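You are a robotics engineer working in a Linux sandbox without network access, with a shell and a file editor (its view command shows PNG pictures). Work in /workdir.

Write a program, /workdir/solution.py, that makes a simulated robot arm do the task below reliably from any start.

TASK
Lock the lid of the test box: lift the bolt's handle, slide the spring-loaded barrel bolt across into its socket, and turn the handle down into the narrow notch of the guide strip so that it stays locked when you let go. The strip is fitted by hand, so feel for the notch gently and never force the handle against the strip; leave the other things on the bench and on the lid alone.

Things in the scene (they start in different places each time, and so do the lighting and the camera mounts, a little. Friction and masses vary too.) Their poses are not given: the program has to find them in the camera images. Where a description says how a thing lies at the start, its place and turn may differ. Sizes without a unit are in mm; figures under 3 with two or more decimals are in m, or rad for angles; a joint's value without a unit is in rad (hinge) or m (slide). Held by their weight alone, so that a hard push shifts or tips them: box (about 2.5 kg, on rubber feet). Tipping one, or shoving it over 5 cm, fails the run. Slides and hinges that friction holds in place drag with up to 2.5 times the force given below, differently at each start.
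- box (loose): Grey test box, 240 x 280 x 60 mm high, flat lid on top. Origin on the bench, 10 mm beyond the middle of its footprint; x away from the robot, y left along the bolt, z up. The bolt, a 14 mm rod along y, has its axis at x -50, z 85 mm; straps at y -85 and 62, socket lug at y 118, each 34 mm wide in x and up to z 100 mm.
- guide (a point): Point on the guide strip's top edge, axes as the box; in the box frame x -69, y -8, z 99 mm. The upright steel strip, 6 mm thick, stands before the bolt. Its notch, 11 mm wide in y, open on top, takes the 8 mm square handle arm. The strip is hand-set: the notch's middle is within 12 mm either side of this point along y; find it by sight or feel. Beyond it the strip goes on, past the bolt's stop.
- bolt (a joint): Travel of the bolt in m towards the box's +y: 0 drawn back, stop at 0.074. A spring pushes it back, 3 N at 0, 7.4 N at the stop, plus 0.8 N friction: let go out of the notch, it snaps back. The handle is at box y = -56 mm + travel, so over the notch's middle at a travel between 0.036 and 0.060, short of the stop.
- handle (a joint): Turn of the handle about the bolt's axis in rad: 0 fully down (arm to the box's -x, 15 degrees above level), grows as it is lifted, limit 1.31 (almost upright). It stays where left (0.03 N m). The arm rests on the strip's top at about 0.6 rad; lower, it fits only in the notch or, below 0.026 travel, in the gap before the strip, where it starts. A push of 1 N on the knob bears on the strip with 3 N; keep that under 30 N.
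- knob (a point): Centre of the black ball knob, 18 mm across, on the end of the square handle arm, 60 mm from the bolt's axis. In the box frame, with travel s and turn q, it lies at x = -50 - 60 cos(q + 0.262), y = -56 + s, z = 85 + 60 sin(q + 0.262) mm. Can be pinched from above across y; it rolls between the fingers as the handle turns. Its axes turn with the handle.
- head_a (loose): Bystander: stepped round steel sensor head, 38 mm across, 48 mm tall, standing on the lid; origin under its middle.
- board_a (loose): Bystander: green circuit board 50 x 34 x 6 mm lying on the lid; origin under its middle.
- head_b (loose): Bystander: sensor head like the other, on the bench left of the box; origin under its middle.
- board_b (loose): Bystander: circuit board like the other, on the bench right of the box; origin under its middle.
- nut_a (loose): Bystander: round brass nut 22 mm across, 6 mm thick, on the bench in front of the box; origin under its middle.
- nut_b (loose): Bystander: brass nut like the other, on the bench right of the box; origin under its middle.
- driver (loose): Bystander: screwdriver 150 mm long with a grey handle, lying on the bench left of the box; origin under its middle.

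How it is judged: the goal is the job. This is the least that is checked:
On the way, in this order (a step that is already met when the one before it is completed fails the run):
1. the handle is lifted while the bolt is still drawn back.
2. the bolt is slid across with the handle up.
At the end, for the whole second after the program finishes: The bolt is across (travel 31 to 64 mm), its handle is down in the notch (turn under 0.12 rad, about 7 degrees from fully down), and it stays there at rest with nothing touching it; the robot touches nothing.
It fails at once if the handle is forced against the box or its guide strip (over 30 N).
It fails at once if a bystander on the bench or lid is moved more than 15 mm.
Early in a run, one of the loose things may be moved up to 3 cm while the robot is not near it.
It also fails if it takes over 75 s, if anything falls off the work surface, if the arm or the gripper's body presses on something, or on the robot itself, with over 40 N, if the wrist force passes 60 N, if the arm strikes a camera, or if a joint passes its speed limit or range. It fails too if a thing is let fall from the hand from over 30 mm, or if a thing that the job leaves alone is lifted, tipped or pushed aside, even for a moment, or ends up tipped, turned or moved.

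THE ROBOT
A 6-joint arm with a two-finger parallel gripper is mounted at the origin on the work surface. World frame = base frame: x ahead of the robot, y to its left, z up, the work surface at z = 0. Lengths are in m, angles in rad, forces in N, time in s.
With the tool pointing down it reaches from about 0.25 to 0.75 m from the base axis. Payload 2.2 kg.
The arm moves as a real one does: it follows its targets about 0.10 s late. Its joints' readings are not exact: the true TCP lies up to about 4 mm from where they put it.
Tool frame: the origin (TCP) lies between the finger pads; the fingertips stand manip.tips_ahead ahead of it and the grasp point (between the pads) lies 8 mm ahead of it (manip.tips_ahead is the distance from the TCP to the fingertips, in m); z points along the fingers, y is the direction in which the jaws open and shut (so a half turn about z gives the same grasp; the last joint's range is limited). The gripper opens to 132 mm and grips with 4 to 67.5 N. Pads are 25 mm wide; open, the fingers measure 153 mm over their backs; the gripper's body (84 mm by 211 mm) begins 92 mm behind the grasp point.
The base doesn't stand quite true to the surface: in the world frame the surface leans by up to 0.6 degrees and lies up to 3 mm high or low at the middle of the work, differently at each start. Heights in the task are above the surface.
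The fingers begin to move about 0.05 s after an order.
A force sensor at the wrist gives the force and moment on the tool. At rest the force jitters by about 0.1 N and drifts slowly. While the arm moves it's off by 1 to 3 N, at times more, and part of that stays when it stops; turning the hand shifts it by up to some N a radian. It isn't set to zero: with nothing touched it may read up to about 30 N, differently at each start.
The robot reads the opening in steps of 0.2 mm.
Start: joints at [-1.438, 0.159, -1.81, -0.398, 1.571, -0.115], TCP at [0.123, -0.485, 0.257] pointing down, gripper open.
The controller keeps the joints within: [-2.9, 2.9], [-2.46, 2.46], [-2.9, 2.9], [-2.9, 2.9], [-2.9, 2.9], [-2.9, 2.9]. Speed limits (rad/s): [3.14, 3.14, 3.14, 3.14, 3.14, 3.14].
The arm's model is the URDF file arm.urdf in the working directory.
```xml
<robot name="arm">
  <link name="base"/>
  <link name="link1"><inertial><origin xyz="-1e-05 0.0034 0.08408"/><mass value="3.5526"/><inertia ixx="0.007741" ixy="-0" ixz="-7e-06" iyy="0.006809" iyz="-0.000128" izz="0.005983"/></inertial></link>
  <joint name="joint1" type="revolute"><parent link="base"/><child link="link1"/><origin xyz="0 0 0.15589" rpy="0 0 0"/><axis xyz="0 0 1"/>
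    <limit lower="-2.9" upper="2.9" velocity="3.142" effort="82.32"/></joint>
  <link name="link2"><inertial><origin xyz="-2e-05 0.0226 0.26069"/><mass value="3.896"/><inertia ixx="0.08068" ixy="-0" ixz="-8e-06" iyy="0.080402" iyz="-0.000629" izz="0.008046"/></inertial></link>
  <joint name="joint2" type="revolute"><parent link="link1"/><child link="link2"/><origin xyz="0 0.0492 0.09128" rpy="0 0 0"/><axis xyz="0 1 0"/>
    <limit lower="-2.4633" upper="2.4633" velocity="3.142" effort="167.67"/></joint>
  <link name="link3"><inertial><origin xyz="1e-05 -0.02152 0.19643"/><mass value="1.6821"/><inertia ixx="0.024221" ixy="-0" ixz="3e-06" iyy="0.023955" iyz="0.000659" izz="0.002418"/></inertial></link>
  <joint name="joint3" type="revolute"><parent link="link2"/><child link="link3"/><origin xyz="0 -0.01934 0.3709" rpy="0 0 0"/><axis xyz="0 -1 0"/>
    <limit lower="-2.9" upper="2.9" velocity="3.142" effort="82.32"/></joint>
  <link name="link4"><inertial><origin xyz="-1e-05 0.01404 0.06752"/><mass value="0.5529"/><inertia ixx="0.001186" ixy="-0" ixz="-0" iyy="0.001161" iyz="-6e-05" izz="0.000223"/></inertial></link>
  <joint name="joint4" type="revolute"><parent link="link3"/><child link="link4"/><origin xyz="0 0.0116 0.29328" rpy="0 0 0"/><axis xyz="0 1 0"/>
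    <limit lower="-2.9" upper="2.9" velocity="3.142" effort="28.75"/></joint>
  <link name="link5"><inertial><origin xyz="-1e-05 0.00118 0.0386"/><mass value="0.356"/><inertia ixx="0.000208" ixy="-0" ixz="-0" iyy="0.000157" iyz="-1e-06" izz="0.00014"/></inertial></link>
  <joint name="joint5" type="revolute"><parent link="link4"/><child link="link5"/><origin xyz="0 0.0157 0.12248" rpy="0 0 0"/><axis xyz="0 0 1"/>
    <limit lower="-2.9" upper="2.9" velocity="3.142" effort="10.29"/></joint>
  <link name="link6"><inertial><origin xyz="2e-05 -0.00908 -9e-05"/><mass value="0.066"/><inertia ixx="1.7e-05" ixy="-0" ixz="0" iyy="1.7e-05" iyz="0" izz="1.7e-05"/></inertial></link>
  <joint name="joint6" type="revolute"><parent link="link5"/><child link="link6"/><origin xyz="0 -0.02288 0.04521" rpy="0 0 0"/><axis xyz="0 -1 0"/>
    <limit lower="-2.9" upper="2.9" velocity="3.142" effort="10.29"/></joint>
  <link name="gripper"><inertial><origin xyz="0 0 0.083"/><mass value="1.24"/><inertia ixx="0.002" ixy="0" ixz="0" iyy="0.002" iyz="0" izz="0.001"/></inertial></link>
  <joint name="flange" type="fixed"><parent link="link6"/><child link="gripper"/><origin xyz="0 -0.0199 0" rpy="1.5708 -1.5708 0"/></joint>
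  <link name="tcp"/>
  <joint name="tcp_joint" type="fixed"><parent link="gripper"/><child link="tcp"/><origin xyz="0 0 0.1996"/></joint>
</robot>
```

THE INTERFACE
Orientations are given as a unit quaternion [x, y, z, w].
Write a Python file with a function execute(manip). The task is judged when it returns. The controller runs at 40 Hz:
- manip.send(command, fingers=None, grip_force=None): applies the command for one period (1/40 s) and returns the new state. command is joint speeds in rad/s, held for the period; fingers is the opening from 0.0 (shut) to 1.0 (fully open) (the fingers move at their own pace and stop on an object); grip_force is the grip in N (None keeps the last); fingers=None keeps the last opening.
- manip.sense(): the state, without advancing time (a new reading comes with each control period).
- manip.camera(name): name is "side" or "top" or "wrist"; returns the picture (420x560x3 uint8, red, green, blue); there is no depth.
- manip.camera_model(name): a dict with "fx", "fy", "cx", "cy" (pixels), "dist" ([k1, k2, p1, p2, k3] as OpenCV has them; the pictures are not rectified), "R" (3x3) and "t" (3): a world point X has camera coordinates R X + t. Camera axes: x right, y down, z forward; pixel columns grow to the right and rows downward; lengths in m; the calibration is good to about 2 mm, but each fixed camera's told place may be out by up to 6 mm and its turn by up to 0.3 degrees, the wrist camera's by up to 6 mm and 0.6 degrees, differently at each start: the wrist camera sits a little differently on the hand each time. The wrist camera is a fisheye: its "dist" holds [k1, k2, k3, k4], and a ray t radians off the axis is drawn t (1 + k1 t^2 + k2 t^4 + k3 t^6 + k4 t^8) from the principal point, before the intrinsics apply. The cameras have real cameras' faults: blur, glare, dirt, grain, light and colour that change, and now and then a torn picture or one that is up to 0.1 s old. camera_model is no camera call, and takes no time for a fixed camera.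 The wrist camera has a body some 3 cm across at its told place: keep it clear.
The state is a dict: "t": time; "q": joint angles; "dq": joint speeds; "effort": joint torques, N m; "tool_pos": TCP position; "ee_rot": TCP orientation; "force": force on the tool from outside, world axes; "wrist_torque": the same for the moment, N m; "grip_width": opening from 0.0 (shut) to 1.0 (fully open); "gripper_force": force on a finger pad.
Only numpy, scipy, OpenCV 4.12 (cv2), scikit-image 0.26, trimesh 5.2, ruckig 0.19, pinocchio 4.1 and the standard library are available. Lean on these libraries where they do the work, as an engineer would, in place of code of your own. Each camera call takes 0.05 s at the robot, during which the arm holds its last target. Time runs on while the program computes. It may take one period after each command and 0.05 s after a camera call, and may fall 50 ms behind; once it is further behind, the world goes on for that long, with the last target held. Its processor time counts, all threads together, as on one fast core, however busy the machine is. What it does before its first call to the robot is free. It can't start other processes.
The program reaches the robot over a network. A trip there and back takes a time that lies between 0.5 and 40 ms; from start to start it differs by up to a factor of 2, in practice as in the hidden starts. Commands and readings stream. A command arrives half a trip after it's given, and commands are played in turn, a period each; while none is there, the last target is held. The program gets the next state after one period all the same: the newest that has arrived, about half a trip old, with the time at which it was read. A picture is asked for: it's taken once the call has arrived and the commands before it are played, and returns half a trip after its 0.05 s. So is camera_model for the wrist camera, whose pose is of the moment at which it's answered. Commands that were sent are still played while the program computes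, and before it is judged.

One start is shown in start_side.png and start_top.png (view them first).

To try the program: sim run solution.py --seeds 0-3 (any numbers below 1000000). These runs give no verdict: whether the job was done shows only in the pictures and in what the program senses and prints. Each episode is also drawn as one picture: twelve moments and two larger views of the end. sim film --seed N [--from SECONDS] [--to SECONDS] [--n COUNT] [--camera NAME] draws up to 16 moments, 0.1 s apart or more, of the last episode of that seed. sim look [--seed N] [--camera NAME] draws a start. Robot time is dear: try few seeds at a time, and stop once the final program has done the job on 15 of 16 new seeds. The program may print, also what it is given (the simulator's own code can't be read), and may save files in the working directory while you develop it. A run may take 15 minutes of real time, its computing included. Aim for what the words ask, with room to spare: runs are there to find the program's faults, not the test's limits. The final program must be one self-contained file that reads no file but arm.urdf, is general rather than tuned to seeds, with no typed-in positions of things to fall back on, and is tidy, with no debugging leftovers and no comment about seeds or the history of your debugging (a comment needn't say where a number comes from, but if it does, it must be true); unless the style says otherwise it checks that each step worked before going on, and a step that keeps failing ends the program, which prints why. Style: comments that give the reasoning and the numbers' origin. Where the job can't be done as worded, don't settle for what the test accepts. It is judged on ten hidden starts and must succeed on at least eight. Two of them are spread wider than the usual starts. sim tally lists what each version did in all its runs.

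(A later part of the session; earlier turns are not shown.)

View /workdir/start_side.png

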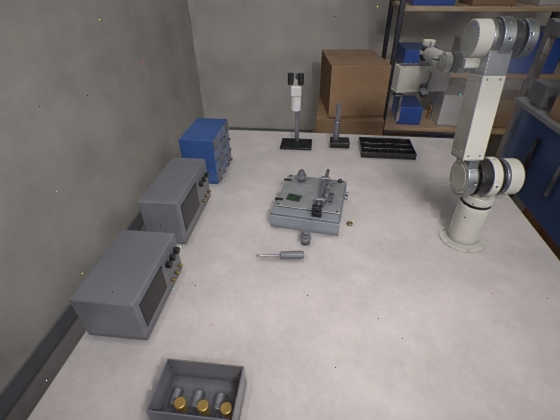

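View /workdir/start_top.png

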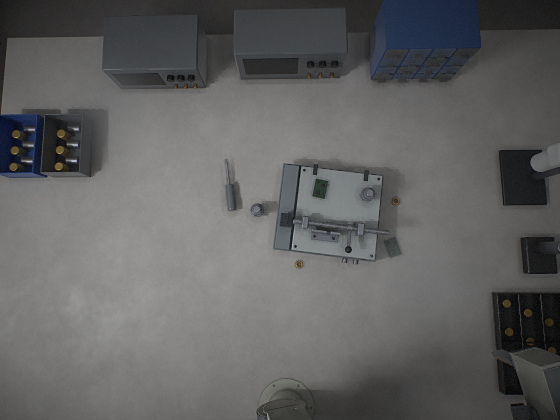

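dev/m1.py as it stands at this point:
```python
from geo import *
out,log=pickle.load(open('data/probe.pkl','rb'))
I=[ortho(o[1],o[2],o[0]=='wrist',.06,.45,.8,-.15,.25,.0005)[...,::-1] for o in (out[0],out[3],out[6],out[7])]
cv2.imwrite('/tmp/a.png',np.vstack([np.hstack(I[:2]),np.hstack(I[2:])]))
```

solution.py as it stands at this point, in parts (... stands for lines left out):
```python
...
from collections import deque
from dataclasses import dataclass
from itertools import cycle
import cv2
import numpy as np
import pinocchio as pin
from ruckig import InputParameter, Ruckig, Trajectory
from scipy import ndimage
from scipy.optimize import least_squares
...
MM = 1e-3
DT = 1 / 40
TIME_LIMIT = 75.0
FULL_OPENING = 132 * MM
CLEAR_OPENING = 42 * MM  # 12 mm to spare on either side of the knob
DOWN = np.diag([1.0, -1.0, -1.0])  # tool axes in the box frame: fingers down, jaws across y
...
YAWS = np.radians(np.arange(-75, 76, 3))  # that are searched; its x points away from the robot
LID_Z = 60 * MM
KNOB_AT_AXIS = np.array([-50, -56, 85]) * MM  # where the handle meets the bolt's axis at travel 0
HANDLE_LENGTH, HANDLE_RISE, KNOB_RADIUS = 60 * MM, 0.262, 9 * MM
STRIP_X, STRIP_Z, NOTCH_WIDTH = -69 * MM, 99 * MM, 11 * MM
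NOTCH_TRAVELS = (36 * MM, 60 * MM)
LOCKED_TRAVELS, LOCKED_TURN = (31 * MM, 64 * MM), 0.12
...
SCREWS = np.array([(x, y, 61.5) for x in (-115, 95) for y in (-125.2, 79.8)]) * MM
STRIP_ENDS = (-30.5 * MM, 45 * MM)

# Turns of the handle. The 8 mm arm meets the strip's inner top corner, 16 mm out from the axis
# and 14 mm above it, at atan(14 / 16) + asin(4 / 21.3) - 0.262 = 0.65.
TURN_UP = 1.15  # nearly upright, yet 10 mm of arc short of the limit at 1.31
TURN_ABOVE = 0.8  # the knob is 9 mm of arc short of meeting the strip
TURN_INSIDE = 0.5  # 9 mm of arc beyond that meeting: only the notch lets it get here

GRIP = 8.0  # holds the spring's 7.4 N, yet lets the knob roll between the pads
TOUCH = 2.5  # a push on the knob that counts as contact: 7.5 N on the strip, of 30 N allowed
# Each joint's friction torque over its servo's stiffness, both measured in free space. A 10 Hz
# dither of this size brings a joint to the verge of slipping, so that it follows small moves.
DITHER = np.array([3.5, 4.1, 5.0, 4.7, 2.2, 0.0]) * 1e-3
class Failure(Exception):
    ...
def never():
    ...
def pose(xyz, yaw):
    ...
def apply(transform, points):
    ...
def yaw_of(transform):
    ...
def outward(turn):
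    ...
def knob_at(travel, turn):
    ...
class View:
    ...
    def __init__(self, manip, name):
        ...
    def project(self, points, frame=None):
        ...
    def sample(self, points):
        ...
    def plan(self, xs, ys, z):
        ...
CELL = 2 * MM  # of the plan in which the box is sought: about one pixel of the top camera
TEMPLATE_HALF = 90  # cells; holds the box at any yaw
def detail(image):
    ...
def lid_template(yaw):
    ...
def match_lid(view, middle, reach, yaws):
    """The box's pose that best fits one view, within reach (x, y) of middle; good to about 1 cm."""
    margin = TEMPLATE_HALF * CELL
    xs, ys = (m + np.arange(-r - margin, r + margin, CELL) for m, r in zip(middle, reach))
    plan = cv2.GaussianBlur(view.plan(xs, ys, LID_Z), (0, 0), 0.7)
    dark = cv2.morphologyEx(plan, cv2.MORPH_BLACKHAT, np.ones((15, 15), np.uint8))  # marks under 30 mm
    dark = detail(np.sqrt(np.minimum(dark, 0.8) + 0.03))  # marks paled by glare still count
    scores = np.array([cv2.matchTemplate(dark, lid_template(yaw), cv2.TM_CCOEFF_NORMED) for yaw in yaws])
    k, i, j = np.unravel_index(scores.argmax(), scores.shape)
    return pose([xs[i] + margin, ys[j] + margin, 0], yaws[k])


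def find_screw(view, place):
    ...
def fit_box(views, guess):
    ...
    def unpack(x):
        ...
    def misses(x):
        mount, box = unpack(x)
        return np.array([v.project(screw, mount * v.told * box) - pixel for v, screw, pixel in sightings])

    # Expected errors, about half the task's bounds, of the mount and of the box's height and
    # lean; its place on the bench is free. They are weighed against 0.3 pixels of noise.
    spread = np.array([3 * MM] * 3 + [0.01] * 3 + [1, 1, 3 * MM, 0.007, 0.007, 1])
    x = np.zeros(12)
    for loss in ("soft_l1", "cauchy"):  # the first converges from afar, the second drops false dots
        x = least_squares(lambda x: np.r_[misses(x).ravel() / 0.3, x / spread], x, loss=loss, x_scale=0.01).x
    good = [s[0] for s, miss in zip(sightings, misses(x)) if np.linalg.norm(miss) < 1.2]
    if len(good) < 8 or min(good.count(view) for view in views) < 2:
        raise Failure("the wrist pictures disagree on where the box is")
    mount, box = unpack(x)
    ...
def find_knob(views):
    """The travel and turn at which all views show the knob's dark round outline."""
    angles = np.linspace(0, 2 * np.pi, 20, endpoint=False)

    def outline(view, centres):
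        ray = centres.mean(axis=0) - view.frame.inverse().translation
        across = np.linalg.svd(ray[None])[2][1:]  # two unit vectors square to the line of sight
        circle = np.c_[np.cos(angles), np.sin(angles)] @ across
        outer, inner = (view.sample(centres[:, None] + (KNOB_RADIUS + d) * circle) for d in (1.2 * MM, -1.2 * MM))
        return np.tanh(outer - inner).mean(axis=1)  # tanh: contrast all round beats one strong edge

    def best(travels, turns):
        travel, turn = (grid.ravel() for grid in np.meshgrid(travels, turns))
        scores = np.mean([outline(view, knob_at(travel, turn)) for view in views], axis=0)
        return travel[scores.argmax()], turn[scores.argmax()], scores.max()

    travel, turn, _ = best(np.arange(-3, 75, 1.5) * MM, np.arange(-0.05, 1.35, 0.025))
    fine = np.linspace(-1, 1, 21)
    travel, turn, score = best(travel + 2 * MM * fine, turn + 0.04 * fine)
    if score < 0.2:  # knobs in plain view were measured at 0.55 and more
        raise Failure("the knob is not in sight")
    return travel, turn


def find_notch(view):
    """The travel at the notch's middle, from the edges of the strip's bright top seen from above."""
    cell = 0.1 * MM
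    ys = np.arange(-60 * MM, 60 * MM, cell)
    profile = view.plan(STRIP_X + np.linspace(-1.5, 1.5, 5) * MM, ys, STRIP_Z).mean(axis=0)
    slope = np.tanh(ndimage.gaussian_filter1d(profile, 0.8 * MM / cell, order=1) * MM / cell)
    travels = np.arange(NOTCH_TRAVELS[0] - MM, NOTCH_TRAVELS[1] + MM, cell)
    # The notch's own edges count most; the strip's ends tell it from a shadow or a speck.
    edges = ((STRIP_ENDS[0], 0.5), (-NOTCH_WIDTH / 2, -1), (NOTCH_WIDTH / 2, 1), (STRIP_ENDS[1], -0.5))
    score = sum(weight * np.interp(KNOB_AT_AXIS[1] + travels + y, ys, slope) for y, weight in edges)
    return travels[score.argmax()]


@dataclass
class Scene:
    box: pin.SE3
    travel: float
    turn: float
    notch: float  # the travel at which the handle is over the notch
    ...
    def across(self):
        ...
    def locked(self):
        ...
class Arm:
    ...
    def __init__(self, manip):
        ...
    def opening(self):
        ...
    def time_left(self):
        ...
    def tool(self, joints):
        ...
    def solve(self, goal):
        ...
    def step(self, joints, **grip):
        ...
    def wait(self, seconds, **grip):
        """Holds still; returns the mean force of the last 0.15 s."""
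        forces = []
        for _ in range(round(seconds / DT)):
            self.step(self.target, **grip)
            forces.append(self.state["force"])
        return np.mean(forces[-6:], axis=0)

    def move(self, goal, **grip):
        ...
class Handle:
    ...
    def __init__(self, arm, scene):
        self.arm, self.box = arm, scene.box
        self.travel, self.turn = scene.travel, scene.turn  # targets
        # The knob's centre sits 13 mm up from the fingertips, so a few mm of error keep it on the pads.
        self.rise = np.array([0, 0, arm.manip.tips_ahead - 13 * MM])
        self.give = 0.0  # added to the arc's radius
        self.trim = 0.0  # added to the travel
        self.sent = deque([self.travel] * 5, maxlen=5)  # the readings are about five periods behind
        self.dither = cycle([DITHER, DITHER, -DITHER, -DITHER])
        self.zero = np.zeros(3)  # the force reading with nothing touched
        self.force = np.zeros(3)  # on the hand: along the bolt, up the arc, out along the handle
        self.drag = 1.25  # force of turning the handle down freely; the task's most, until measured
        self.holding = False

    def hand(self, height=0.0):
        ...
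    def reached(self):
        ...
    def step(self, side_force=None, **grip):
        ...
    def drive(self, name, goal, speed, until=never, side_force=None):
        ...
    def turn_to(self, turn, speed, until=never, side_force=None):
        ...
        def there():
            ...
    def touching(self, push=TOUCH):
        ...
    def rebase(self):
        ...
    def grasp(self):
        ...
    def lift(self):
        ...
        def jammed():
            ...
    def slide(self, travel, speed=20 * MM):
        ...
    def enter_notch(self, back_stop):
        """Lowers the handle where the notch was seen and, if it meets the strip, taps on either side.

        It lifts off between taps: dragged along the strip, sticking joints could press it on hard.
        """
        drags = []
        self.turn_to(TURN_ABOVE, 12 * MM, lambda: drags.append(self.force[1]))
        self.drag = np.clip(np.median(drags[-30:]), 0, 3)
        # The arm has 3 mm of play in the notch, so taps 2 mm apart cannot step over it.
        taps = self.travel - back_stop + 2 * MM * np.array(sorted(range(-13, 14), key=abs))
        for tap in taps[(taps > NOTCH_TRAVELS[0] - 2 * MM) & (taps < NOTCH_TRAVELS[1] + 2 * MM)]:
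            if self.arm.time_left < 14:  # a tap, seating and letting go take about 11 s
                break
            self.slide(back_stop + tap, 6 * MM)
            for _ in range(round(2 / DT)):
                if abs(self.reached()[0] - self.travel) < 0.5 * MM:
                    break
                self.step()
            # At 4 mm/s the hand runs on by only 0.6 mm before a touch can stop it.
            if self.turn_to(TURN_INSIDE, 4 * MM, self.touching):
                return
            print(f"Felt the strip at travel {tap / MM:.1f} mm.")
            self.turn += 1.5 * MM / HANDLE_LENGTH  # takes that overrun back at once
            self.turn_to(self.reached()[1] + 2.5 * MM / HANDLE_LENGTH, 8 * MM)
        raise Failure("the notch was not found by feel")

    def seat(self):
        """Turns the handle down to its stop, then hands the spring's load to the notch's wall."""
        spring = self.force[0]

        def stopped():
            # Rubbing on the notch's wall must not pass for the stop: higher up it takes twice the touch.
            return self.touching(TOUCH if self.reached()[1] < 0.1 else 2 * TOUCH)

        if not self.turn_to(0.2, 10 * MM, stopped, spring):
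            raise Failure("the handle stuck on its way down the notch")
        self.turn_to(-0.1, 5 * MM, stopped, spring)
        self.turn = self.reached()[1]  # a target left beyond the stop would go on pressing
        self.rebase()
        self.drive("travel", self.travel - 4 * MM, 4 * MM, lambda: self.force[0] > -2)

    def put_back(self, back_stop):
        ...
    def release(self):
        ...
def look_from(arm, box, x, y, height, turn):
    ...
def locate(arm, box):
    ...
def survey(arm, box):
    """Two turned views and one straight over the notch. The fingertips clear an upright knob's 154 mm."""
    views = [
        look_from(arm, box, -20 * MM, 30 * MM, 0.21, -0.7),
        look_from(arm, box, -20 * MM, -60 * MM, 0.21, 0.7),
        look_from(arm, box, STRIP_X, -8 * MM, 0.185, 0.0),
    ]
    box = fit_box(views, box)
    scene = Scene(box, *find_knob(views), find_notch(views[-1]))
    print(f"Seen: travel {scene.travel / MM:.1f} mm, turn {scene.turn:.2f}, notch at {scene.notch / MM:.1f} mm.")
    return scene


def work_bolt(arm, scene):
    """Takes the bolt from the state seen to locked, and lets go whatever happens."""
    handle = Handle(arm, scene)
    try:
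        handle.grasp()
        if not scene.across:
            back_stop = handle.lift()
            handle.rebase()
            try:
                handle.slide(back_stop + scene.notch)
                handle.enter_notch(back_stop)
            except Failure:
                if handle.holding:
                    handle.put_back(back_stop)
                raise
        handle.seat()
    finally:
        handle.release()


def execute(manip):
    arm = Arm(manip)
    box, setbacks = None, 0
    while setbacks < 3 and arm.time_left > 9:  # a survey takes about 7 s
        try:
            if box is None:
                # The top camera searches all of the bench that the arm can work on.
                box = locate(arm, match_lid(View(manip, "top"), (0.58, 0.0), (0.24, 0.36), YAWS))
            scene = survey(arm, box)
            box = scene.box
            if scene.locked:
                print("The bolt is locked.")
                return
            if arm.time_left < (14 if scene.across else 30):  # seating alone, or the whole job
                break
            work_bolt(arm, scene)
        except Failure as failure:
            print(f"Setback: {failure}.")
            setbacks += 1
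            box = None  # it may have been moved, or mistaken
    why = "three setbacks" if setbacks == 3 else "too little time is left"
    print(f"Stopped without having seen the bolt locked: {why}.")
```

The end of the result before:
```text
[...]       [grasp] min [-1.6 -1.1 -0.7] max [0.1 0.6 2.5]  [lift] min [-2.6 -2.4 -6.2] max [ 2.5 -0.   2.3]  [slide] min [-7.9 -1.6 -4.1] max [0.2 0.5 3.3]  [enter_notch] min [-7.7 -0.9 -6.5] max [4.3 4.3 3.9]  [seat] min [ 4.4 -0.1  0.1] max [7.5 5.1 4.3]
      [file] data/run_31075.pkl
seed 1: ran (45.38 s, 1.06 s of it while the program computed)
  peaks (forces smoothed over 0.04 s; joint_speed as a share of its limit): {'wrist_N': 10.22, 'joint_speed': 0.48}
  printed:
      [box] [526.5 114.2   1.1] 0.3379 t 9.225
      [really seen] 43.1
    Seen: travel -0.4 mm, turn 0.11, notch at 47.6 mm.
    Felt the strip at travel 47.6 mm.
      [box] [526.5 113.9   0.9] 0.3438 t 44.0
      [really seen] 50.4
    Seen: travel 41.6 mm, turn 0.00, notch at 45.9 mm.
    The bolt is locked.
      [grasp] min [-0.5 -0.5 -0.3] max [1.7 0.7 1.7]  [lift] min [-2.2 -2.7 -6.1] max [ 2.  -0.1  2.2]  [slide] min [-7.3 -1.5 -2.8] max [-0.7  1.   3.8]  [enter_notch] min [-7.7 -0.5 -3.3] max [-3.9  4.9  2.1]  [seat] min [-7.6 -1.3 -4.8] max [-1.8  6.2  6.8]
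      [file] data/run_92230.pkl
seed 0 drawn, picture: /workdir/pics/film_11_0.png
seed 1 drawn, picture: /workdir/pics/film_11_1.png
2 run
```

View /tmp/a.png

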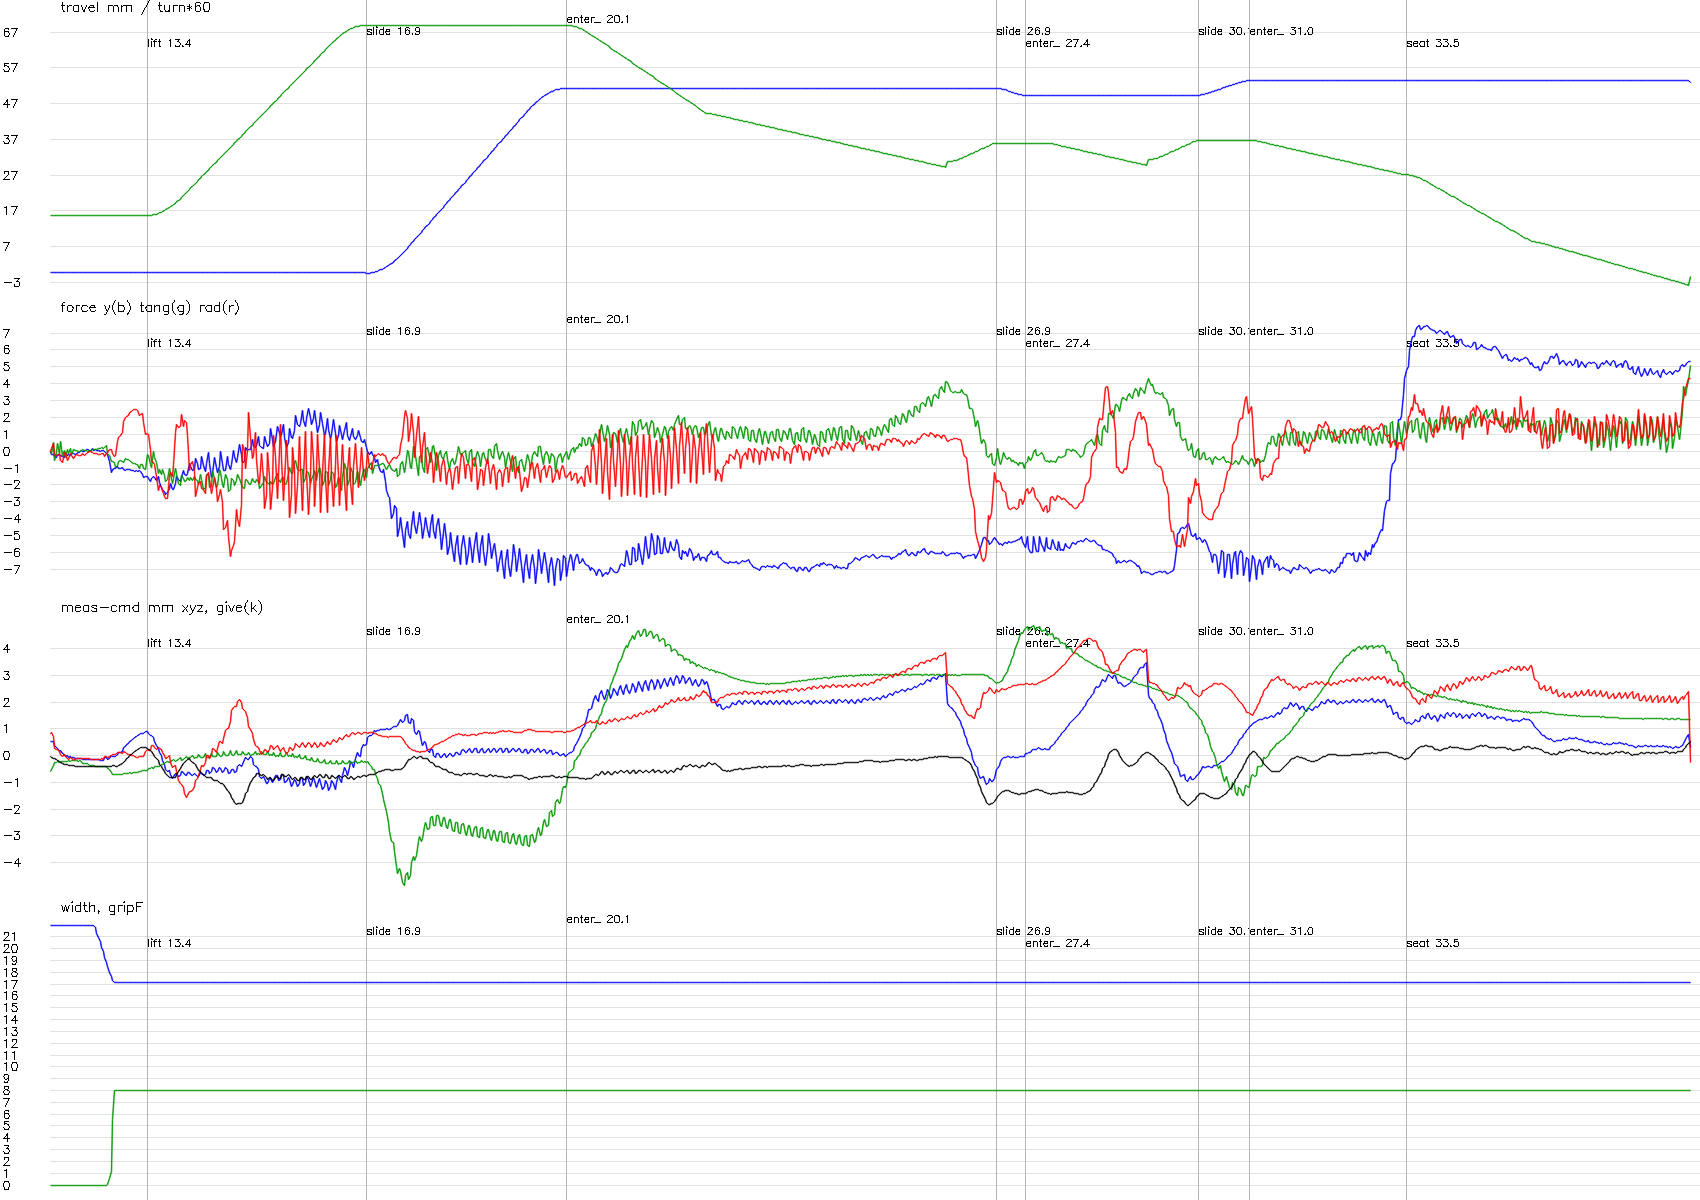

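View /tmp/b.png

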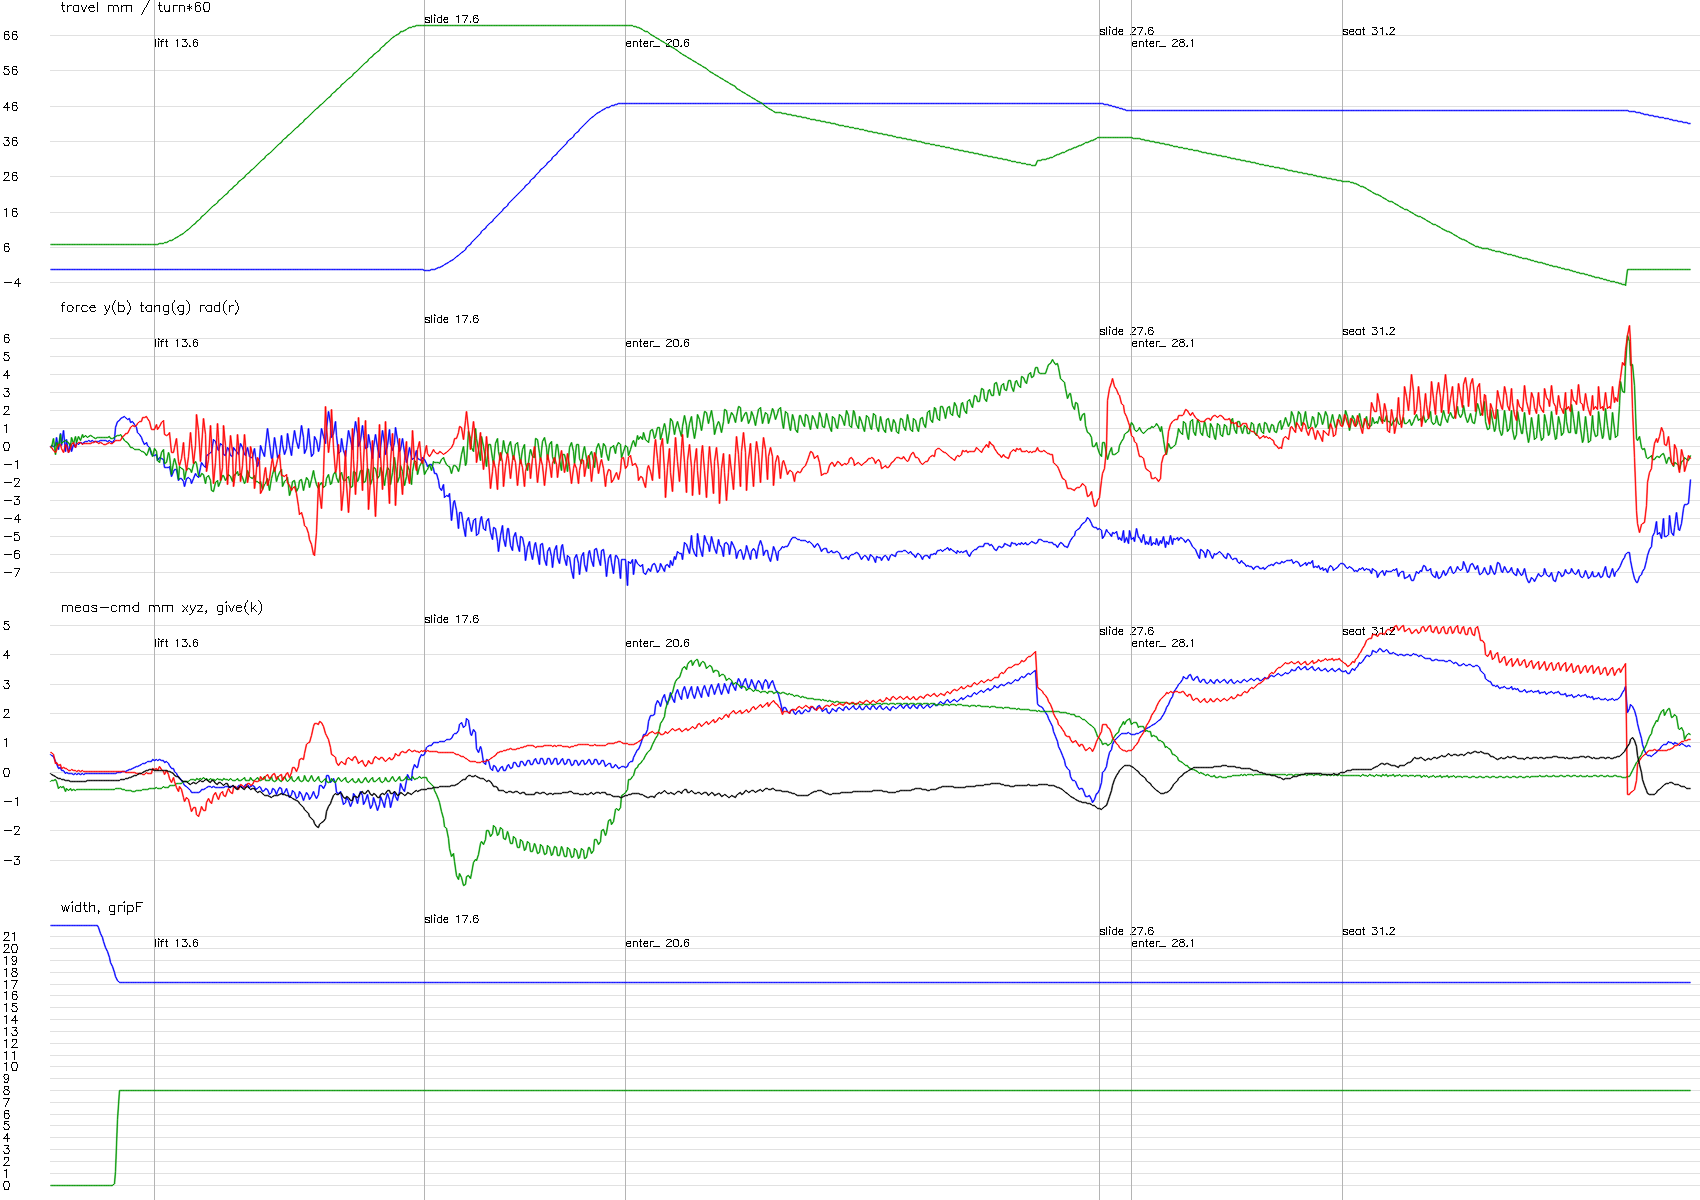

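```bash
cd /workdir; python3 - <<'E'
s=open('solution.py').read()
def rep(a,b):
    global s
    assert s.count(a)==1,a
    s=s.replace(a,b)
rep("TURN_INSIDE = 0.5  # 9 mm of arc beyond that meeting: only the notch lets it get here","TURN_MOUTH = 0.56  # on the strip, a light touch was measured to be felt by about here\nTURN_INSIDE = 0.42  # 8 mm of arc further: only the notch lets the handle get here")
rep("""        self.drag = 1.25  # force of turning the handle down freely; the task's most, until measured
""","""        # Those forces while the handle turns down freely; enter_notch measures them. A handle that
        # is already in the notch leans on its wall and drags with the task's most.
        self.spring, self.drag = 0.0, 1.25
""")
rep("""        drags = []
        self.turn_to(TURN_ABOVE, 12 * MM, lambda: drags.append(self.force[1]))
        self.drag = np.clip(np.median(drags[-30:]), 0, 3)
""","""        forces = []
        self.turn_to(TURN_ABOVE, 12 * MM, lambda: forces.append(self.force[:2].copy()))
        self.spring, self.drag = np.median(forces[-30:], axis=0)
""")
rep("""            # At 4 mm/s the hand runs on by only 0.6 mm before a touch can stop it.
            if self.turn_to(TURN_INSIDE, 4 * MM, self.touching):
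                return
""","""            # At 4 mm/s the hand runs on by only 0.6 mm before a touch can stop it. From the mouth
            # on, the notch's walls may steer it.
            if self.turn_to(TURN_MOUTH, 4 * MM, self.touching):
                if self.turn_to(TURN_INSIDE, 4 * MM, self.touching, self.spring):
                    return
""")
rep("self.turn_to(self.reached()[1] + 2.5 * MM / HANDLE_LENGTH, 8 * MM)","self.turn_to(self.reached()[1] + 6 * MM / HANDLE_LENGTH, 10 * MM)  # a touch builds up over 5 mm")
rep("        spring = self.force[0]\n\n","\n")
rep("stopped, spring):","stopped, self.spring):");rep("stopped, spring)\n","stopped, self.spring)\n")
rep("if self.arm.time_left < 14:  # a tap, seating and letting go take about 11 s","if self.arm.time_left < 16:  # a tap, seating and letting go take about 13 s")
rep("""    print(f"Seen: travel {scene.travel / MM:.1f} mm, turn {scene.turn:.2f}, notch at {scene.notch / MM:.1f} mm.")""","""    print(f"Seen: travel {scene.travel / MM:.1f} mm, turn {scene.turn:.2f}.")""")
rep("            try:\n                handle.slide(back","            print(f\"Handle lifted; sliding to the notch, seen at travel {scene.notch / MM:.1f} mm.\")\n            try:\n                handle.slide(back")
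rep("    notch: float  # the travel at which the handle is over the notch","    notch: float  # the travel at which the handle is over the notch; void if the handle hides it")
rep("(14 if scene.across else 30)","(14 if scene.across else 33)")
open('solution.py','w').write(s)
E
sim run dev/rec.py --seeds 4,8,15,19,22,13 | tee /tmp/o
```

```text
seed 4: ran (42.38 s, 0.98 s of it while the program computed)
  peaks (forces smoothed over 0.04 s; joint_speed as a share of its limit): {'wrist_N': 9.96, 'joint_speed': 0.48}
  printed:
      [box] [688.   41.9  -0.7] -0.2684 t 9.1083
    Seen: travel 0.0 mm, turn 0.12.
    Handle lifted; sliding to the notch, seen at travel 51.7 mm.
      [box] [ 6.883e+02  4.210e+01 -6.000e-01] -0.2707 t 40.9917
    Seen: travel 49.1 mm, turn -0.01.
    The bolt is locked.
      [grasp] min [-3.8 -1.4 -0.6] max [0.3 0.7 2.5]  [lift] min [-3.6 -2.8 -5.8] max [ 2.1 -0.   3.2]  [slide] min [-7.9 -1.8 -1.4] max [1.5 0.8 2.1]  [enter_notch] min [-7.5 -0.7  0. ] max [-4.9  2.   8.4]  [seat] min [-7.3 -0.5 -6. ] max [-2.   5.2  4.4]
      [file] data/run_69523.pkl
seed 8: ran (42.91 s, 1.0 s of it while the program computed)
  peaks (forces smoothed over 0.04 s; joint_speed as a share of its limit): {'wrist_N': 8.9, 'joint_speed': 0.48}
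  printed:
      [box] [618.8 178.7   0.8] 0.578 t 9.2
    Seen: travel -0.2 mm, turn 0.12.
    Handle lifted; sliding to the notch, seen at travel 58.1 mm.
      [box] [618.7 179.    0.9] 0.5749 t 41.5333
    Seen: travel 55.5 mm, turn -0.00.
    The bolt is locked.
      [grasp] min [-0.2 -1.2 -0.5] max [6.  0.5 4.4]  [lift] min [-2.7 -2.7 -4. ] max [ 1.1 -0.1  3.1]  [slide] min [-7.8 -1.8 -2.1] max [-0.9  0.7  6.5]  [enter_notch] min [-7.3 -0.9 -2.7] max [-5.4  2.   1.7]  [seat] min [-6.8 -1.2 -5.9] max [-1.3  4.2  5.4]
      [file] data/run_16795.pkl
seed 15: ran (42.58 s, 0.97 s of it while the program computed)
  peaks (forces smoothed over 0.04 s; joint_speed as a share of its limit): {'wrist_N': 10.35, 'joint_speed': 0.48}
  printed:
      [box] [575.3  10.1   0.7] -0.8164 t 9.1583
    Seen: travel -0.4 mm, turn 0.03.
    Handle lifted; sliding to the notch, seen at travel 50.0 mm.
      [box] [575.3   9.5   0.7] -0.8032 t 41.2
    Seen: travel 48.2 mm, turn -0.03.
    The bolt is locked.
      [grasp] min [-4.2 -1.2 -1.3] max [0.2 0.7 3.2]  [lift] min [-3.9 -2.7 -6.2] max [ 3.4 -0.6  3.1]  [slide] min [-7.8 -2.1  0.5] max [3.4 0.6 4.2]  [enter_notch] min [-7.4 -0.6 -0.6] max [-4.7  1.9  8. ]  [seat] min [-7.1 -0.8 -2.3] max [-1.8  6.8  3.1]
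      [file] data/run_87378.pkl
seed 19: ran (42.75 s, 0.99 s of it while the program computed)
  peaks (forces smoothed over 0.04 s; joint_speed as a share of its limit): {'wrist_N': 8.94, 'joint_speed': 0.48}
  printed:
      [box] [633.  185.3   1.3] 0.0839 t 9.35
    Seen: travel -0.2 mm, turn 0.23.
    Handle lifted; sliding to the notch, seen at travel 44.2 mm.
      [box] [633.5 184.9   1.4] 0.0876 t 41.3833
    Seen: travel 41.8 mm, turn -0.01.
    The bolt is locked.
      [grasp] min [-3.8 -1.7 -0.5] max [0.2 0.7 1.6]  [lift] min [-3.7 -3.  -5. ] max [ 2.1 -1.1  3.3]  [slide] min [-7.6 -2.2 -1.5] max [1.3 0.2 1.5]  [enter_notch] min [-6.5 -1.6 -3.1] max [-4.3  2.1  7. ]  [seat] min [-6.2 -1.2 -7.1] max [-0.1  5.5  4. ]
      [file] data/run_1738.pkl
seed 22: ran (41.58 s, 0.99 s of it while the program computed)
  peaks (forces smoothed over 0.04 s; joint_speed as a share of its limit): {'wrist_N': 8.71, 'joint_speed': 0.48}
  printed:
      [box] [ 573.5 -183.2   -0.6] -0.3275 t 8.8667
    Seen: travel 0.0 mm, turn 0.29.
    Handle lifted; sliding to the notch, seen at travel 46.9 mm.
      [box] [ 573.6 -183.5   -0.7] -0.3192 t 40.2083
    Seen: travel 45.6 mm, turn -0.01.
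    The bolt is locked.
      [grasp] min [-1.4 -1.3 -0.3] max [0.5 0.5 1.6]  [lift] min [-2.1 -2.5 -6. ] max [ 1.5 -0.5  2.4]  [slide] min [-7.8 -1.8 -2.2] max [1.2 0.5 0.6]  [enter_notch] min [-7.3 -1.  -3.2] max [-5.2  1.4  0.9]  [seat] min [-6.9 -0.9 -5.9] max [-1.7  4.6  5.2]
      [file] data/run_8738.pkl
seed 13: ran (41.23 s, 0.92 s of it while the program computed)
  peaks (forces smoothed over 0.04 s; joint_speed as a share of its limit): {'wrist_N': 9.42, 'joint_speed': 0.48}
  printed:
      [box] [674.6 119.4   2.3] -0.407 t 9.1667
    Seen: travel -0.2 mm, turn 0.28.
    Handle lifted; sliding to the notch, seen at travel 38.7 mm.
      [box] [674.6 119.    2.4] -0.3939 t 39.8667
    Seen: travel 36.2 mm, turn -0.04.
    The bolt is locked.
      [grasp] min [-3.9 -1.1 -2.6] max [0.4 0.6 3.7]  [lift] min [-3.8 -2.4 -6.8] max [3.3 0.2 2. ]  [slide] min [-7.1 -1.5 -1.4] max [2.6 0.9 1.8]  [enter_notch] min [-6.1 -0.3 -1.9] max [-4.   2.4  7.9]  [seat] min [-6.7 -0.5 -2.5] max [-1.2  5.9  4. ]
      [file] data/run_21121.pkl
seed 4 drawn, picture: /workdir/pics/film_17_4.png
seed 8 drawn, picture: /workdir/pics/film_17_8.png
seed 13 drawn, picture: /workdir/pics/film_17_13.png
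seed 15 drawn, picture: /workdir/pics/film_17_15.png
seed 19 drawn, picture: /workdir/pics/film_17_19.png
seed 22 drawn, picture: /workdir/pics/film_17_22.png
6 run
```

View /workdir/pics/film_17_15.png

```bash
cd /workdir; sim film --seed 15 --from 11 --to 36 --n 12 --camera wrist
```

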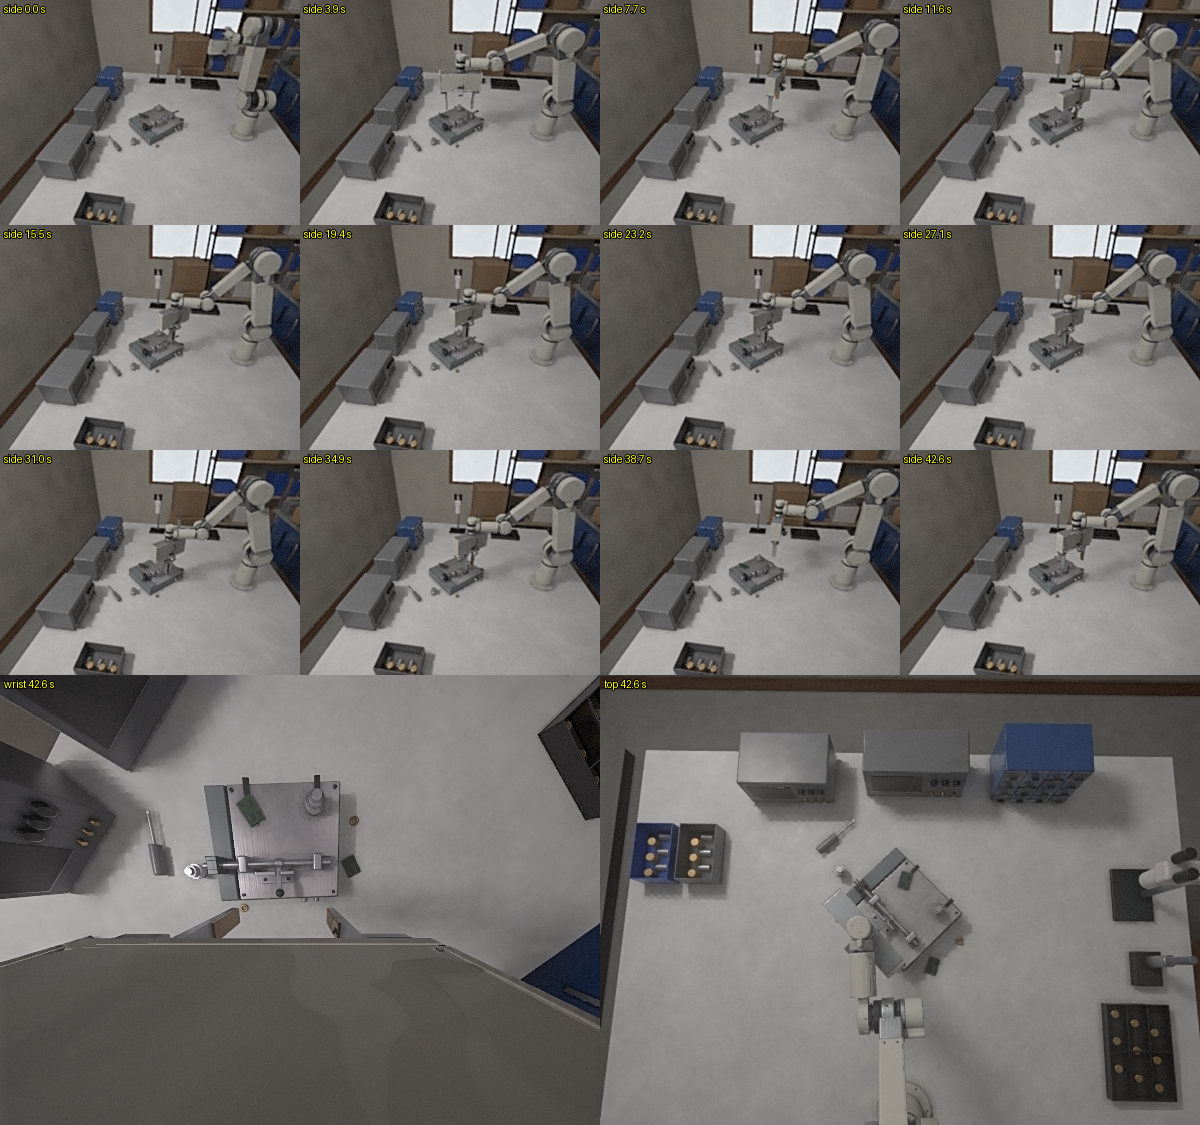

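```text
picture: /workdir/pics/part_0_15.png
```

View /workdir/pics/part_0_15.png

```bash
cd /workdir; cat > dev/marg.py <<'E'
import sys,glob,pickle;sys.path.insert(0,'.')
import solution as S,numpy as np,cv2,pinocchio as pin
src=open('solution.py').read()
src=src.replace("    mount, box = unpack(x)\n    for view","    print('good',len(good),'/',len(sightings),'rms %.2f'%np.median(np.linalg.norm(misses(x),axis=1)),end=' ')\n    mount, box = unpack(x)\n    for view")
src=src.replace("    if score < 0.2:","    print('knob %.2f'%score,end=' ')\n    if score < 0.2:")
src=src.replace("    return travels[score.argmax()]","    print('notch %.2f next %.2f'%(score.max(),score[abs(travels-travels[score.argmax()])>.003].max()),end=' ')\n    return travels[score.argmax()]")
src=src.replace("    return pose([xs[i] + margin","    b=scores.max();scores[:,max(i-15,0):i+15,max(j-15,0):j+15]=0;reach[0]>.06 and print('lid %.2f/%.2f'%(b,scores.max()),end=' ')\n    return pose([xs[i] + margin")
exec(src,S.__dict__);I=[]
for f in sorted(glob.glob('data/run*')):
    log,vs,bx=pickle.load(open(f,'rb'));V=[]
    for d in vs:
        v=S.View.__new__(S.View);v.__dict__.update(d);v.image=v.image.astype('f4');v.frame=v.told=pin.SE3(d['told']);V.append(v)
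    print(f[9:14],end=' ');b=S.match_lid(V[0],(.58,0),(.24,.36),S.YAWS);S.match_lid(V[1],b.translation[:2],(.12,.12),S.YAWS)
    S.fit_box(V[2:5],pin.SE3(bx[0]));S.find_knob(V[2:5]);n=S.find_notch(V[4]);S.fit_box(V[-3:],pin.SE3(bx[-1]));k=S.find_knob(V[-3:]);print('| wall-notch %.1f'%((k[0]-n)*1e3))
    I.append(np.hstack([cv2.normalize(v.plan(np.arange(-.03,-.125,-.0005),np.arange(.14,-.1,-.0005),.099),None,0,255,cv2.NORM_MINMAX) for v in(V[4],V[-1])]))
I=I[-16:];I+=[I[0]*0]*(len(I)%2);cv2.imwrite('/tmp/a.png',np.vstack([np.hstack(I[i:i+2]) for i in range(0,len(I),2)]))
E
python3 dev/marg.py
```

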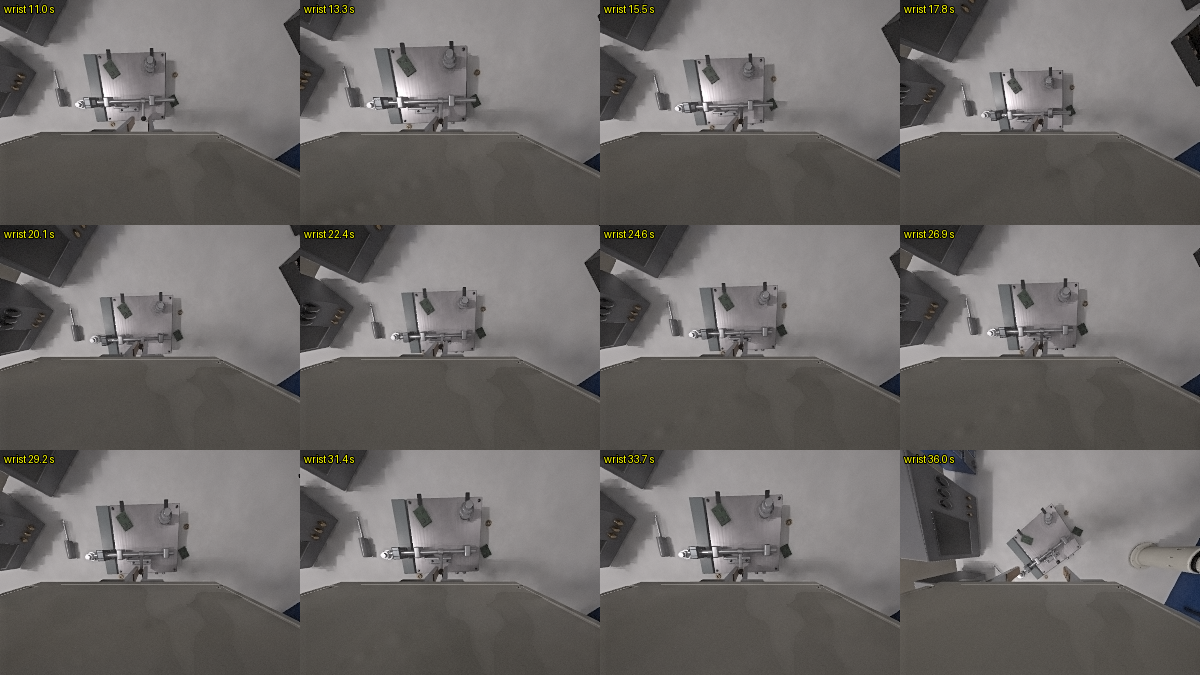

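```text
16795 lid 0.49/0.22 lid 0.43/0.17 good 12 / 12 rms 0.18 knob 0.76 notch 0.77 next 0.32 good 12 / 12 rms 0.16 knob 0.70 | wall-notch -2.6
1738. lid 0.46/0.22 lid 0.42/0.20 good 12 / 12 rms 0.15 knob 0.85 notch 1.15 next 0.13 good 12 / 12 rms 0.09 knob 0.85 | wall-notch -2.4
21121 lid 0.39/0.24 lid 0.42/0.18 good 12 / 12 rms 0.14 knob 0.82 notch 1.09 next 0.31 good 12 / 12 rms 0.15 knob 0.71 | wall-notch -2.5
31075 lid 0.46/0.21 lid 0.50/0.21 good 12 / 12 rms 0.10 knob 0.72 notch 0.68 next 0.26 good 12 / 12 rms 0.15 knob 0.65 | wall-notch -2.7
45048 lid 0.47/0.21 lid 0.39/0.18 good 12 / 12 rms 0.10 knob 0.83 notch 1.27 next 0.14 good 12 / 12 rms 0.13 knob 0.80 | wall-notch -2.1
57580 lid 0.50/0.23 lid 0.46/0.19 good 12 / 12 rms 0.11 knob 0.69 notch 0.97 next 0.33 good 12 / 12 rms 0.11 knob 0.57 | wall-notch -2.5
69523 lid 0.43/0.27 lid 0.40/0.21 good 12 / 12 rms 0.10 knob 0.80 notch 0.99 next 0.26 good 12 / 12 rms 0.09 knob 0.69 | wall-notch -2.6
87378 lid 0.47/0.34 lid 0.47/0.22 good 12 / 12 rms 0.11 knob 0.67 notch 0.94 next 0.19 good 12 / 12 rms 0.12 knob 0.57 | wall-notch -1.8
8738. lid 0.45/0.21 lid 0.38/0.16 good 12 / 12 rms 0.10 knob 0.81 notch 0.58 next 0.09 good 12 / 12 rms 0.13 knob 0.82 | wall-notch -1.3
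92230 lid 0.35/0.24 lid 0.32/0.19 good 12 / 12 rms 0.18 knob 0.71 notch 0.97 next 0.16 good 12 / 12 rms 0.20 knob 0.49 | wall-notch -1.5
[ WARN:0@9.328] global loadsave.cpp:1063 imwrite_ Unsupported depth image for selected encoder is fallbacked to CV_8U.
```

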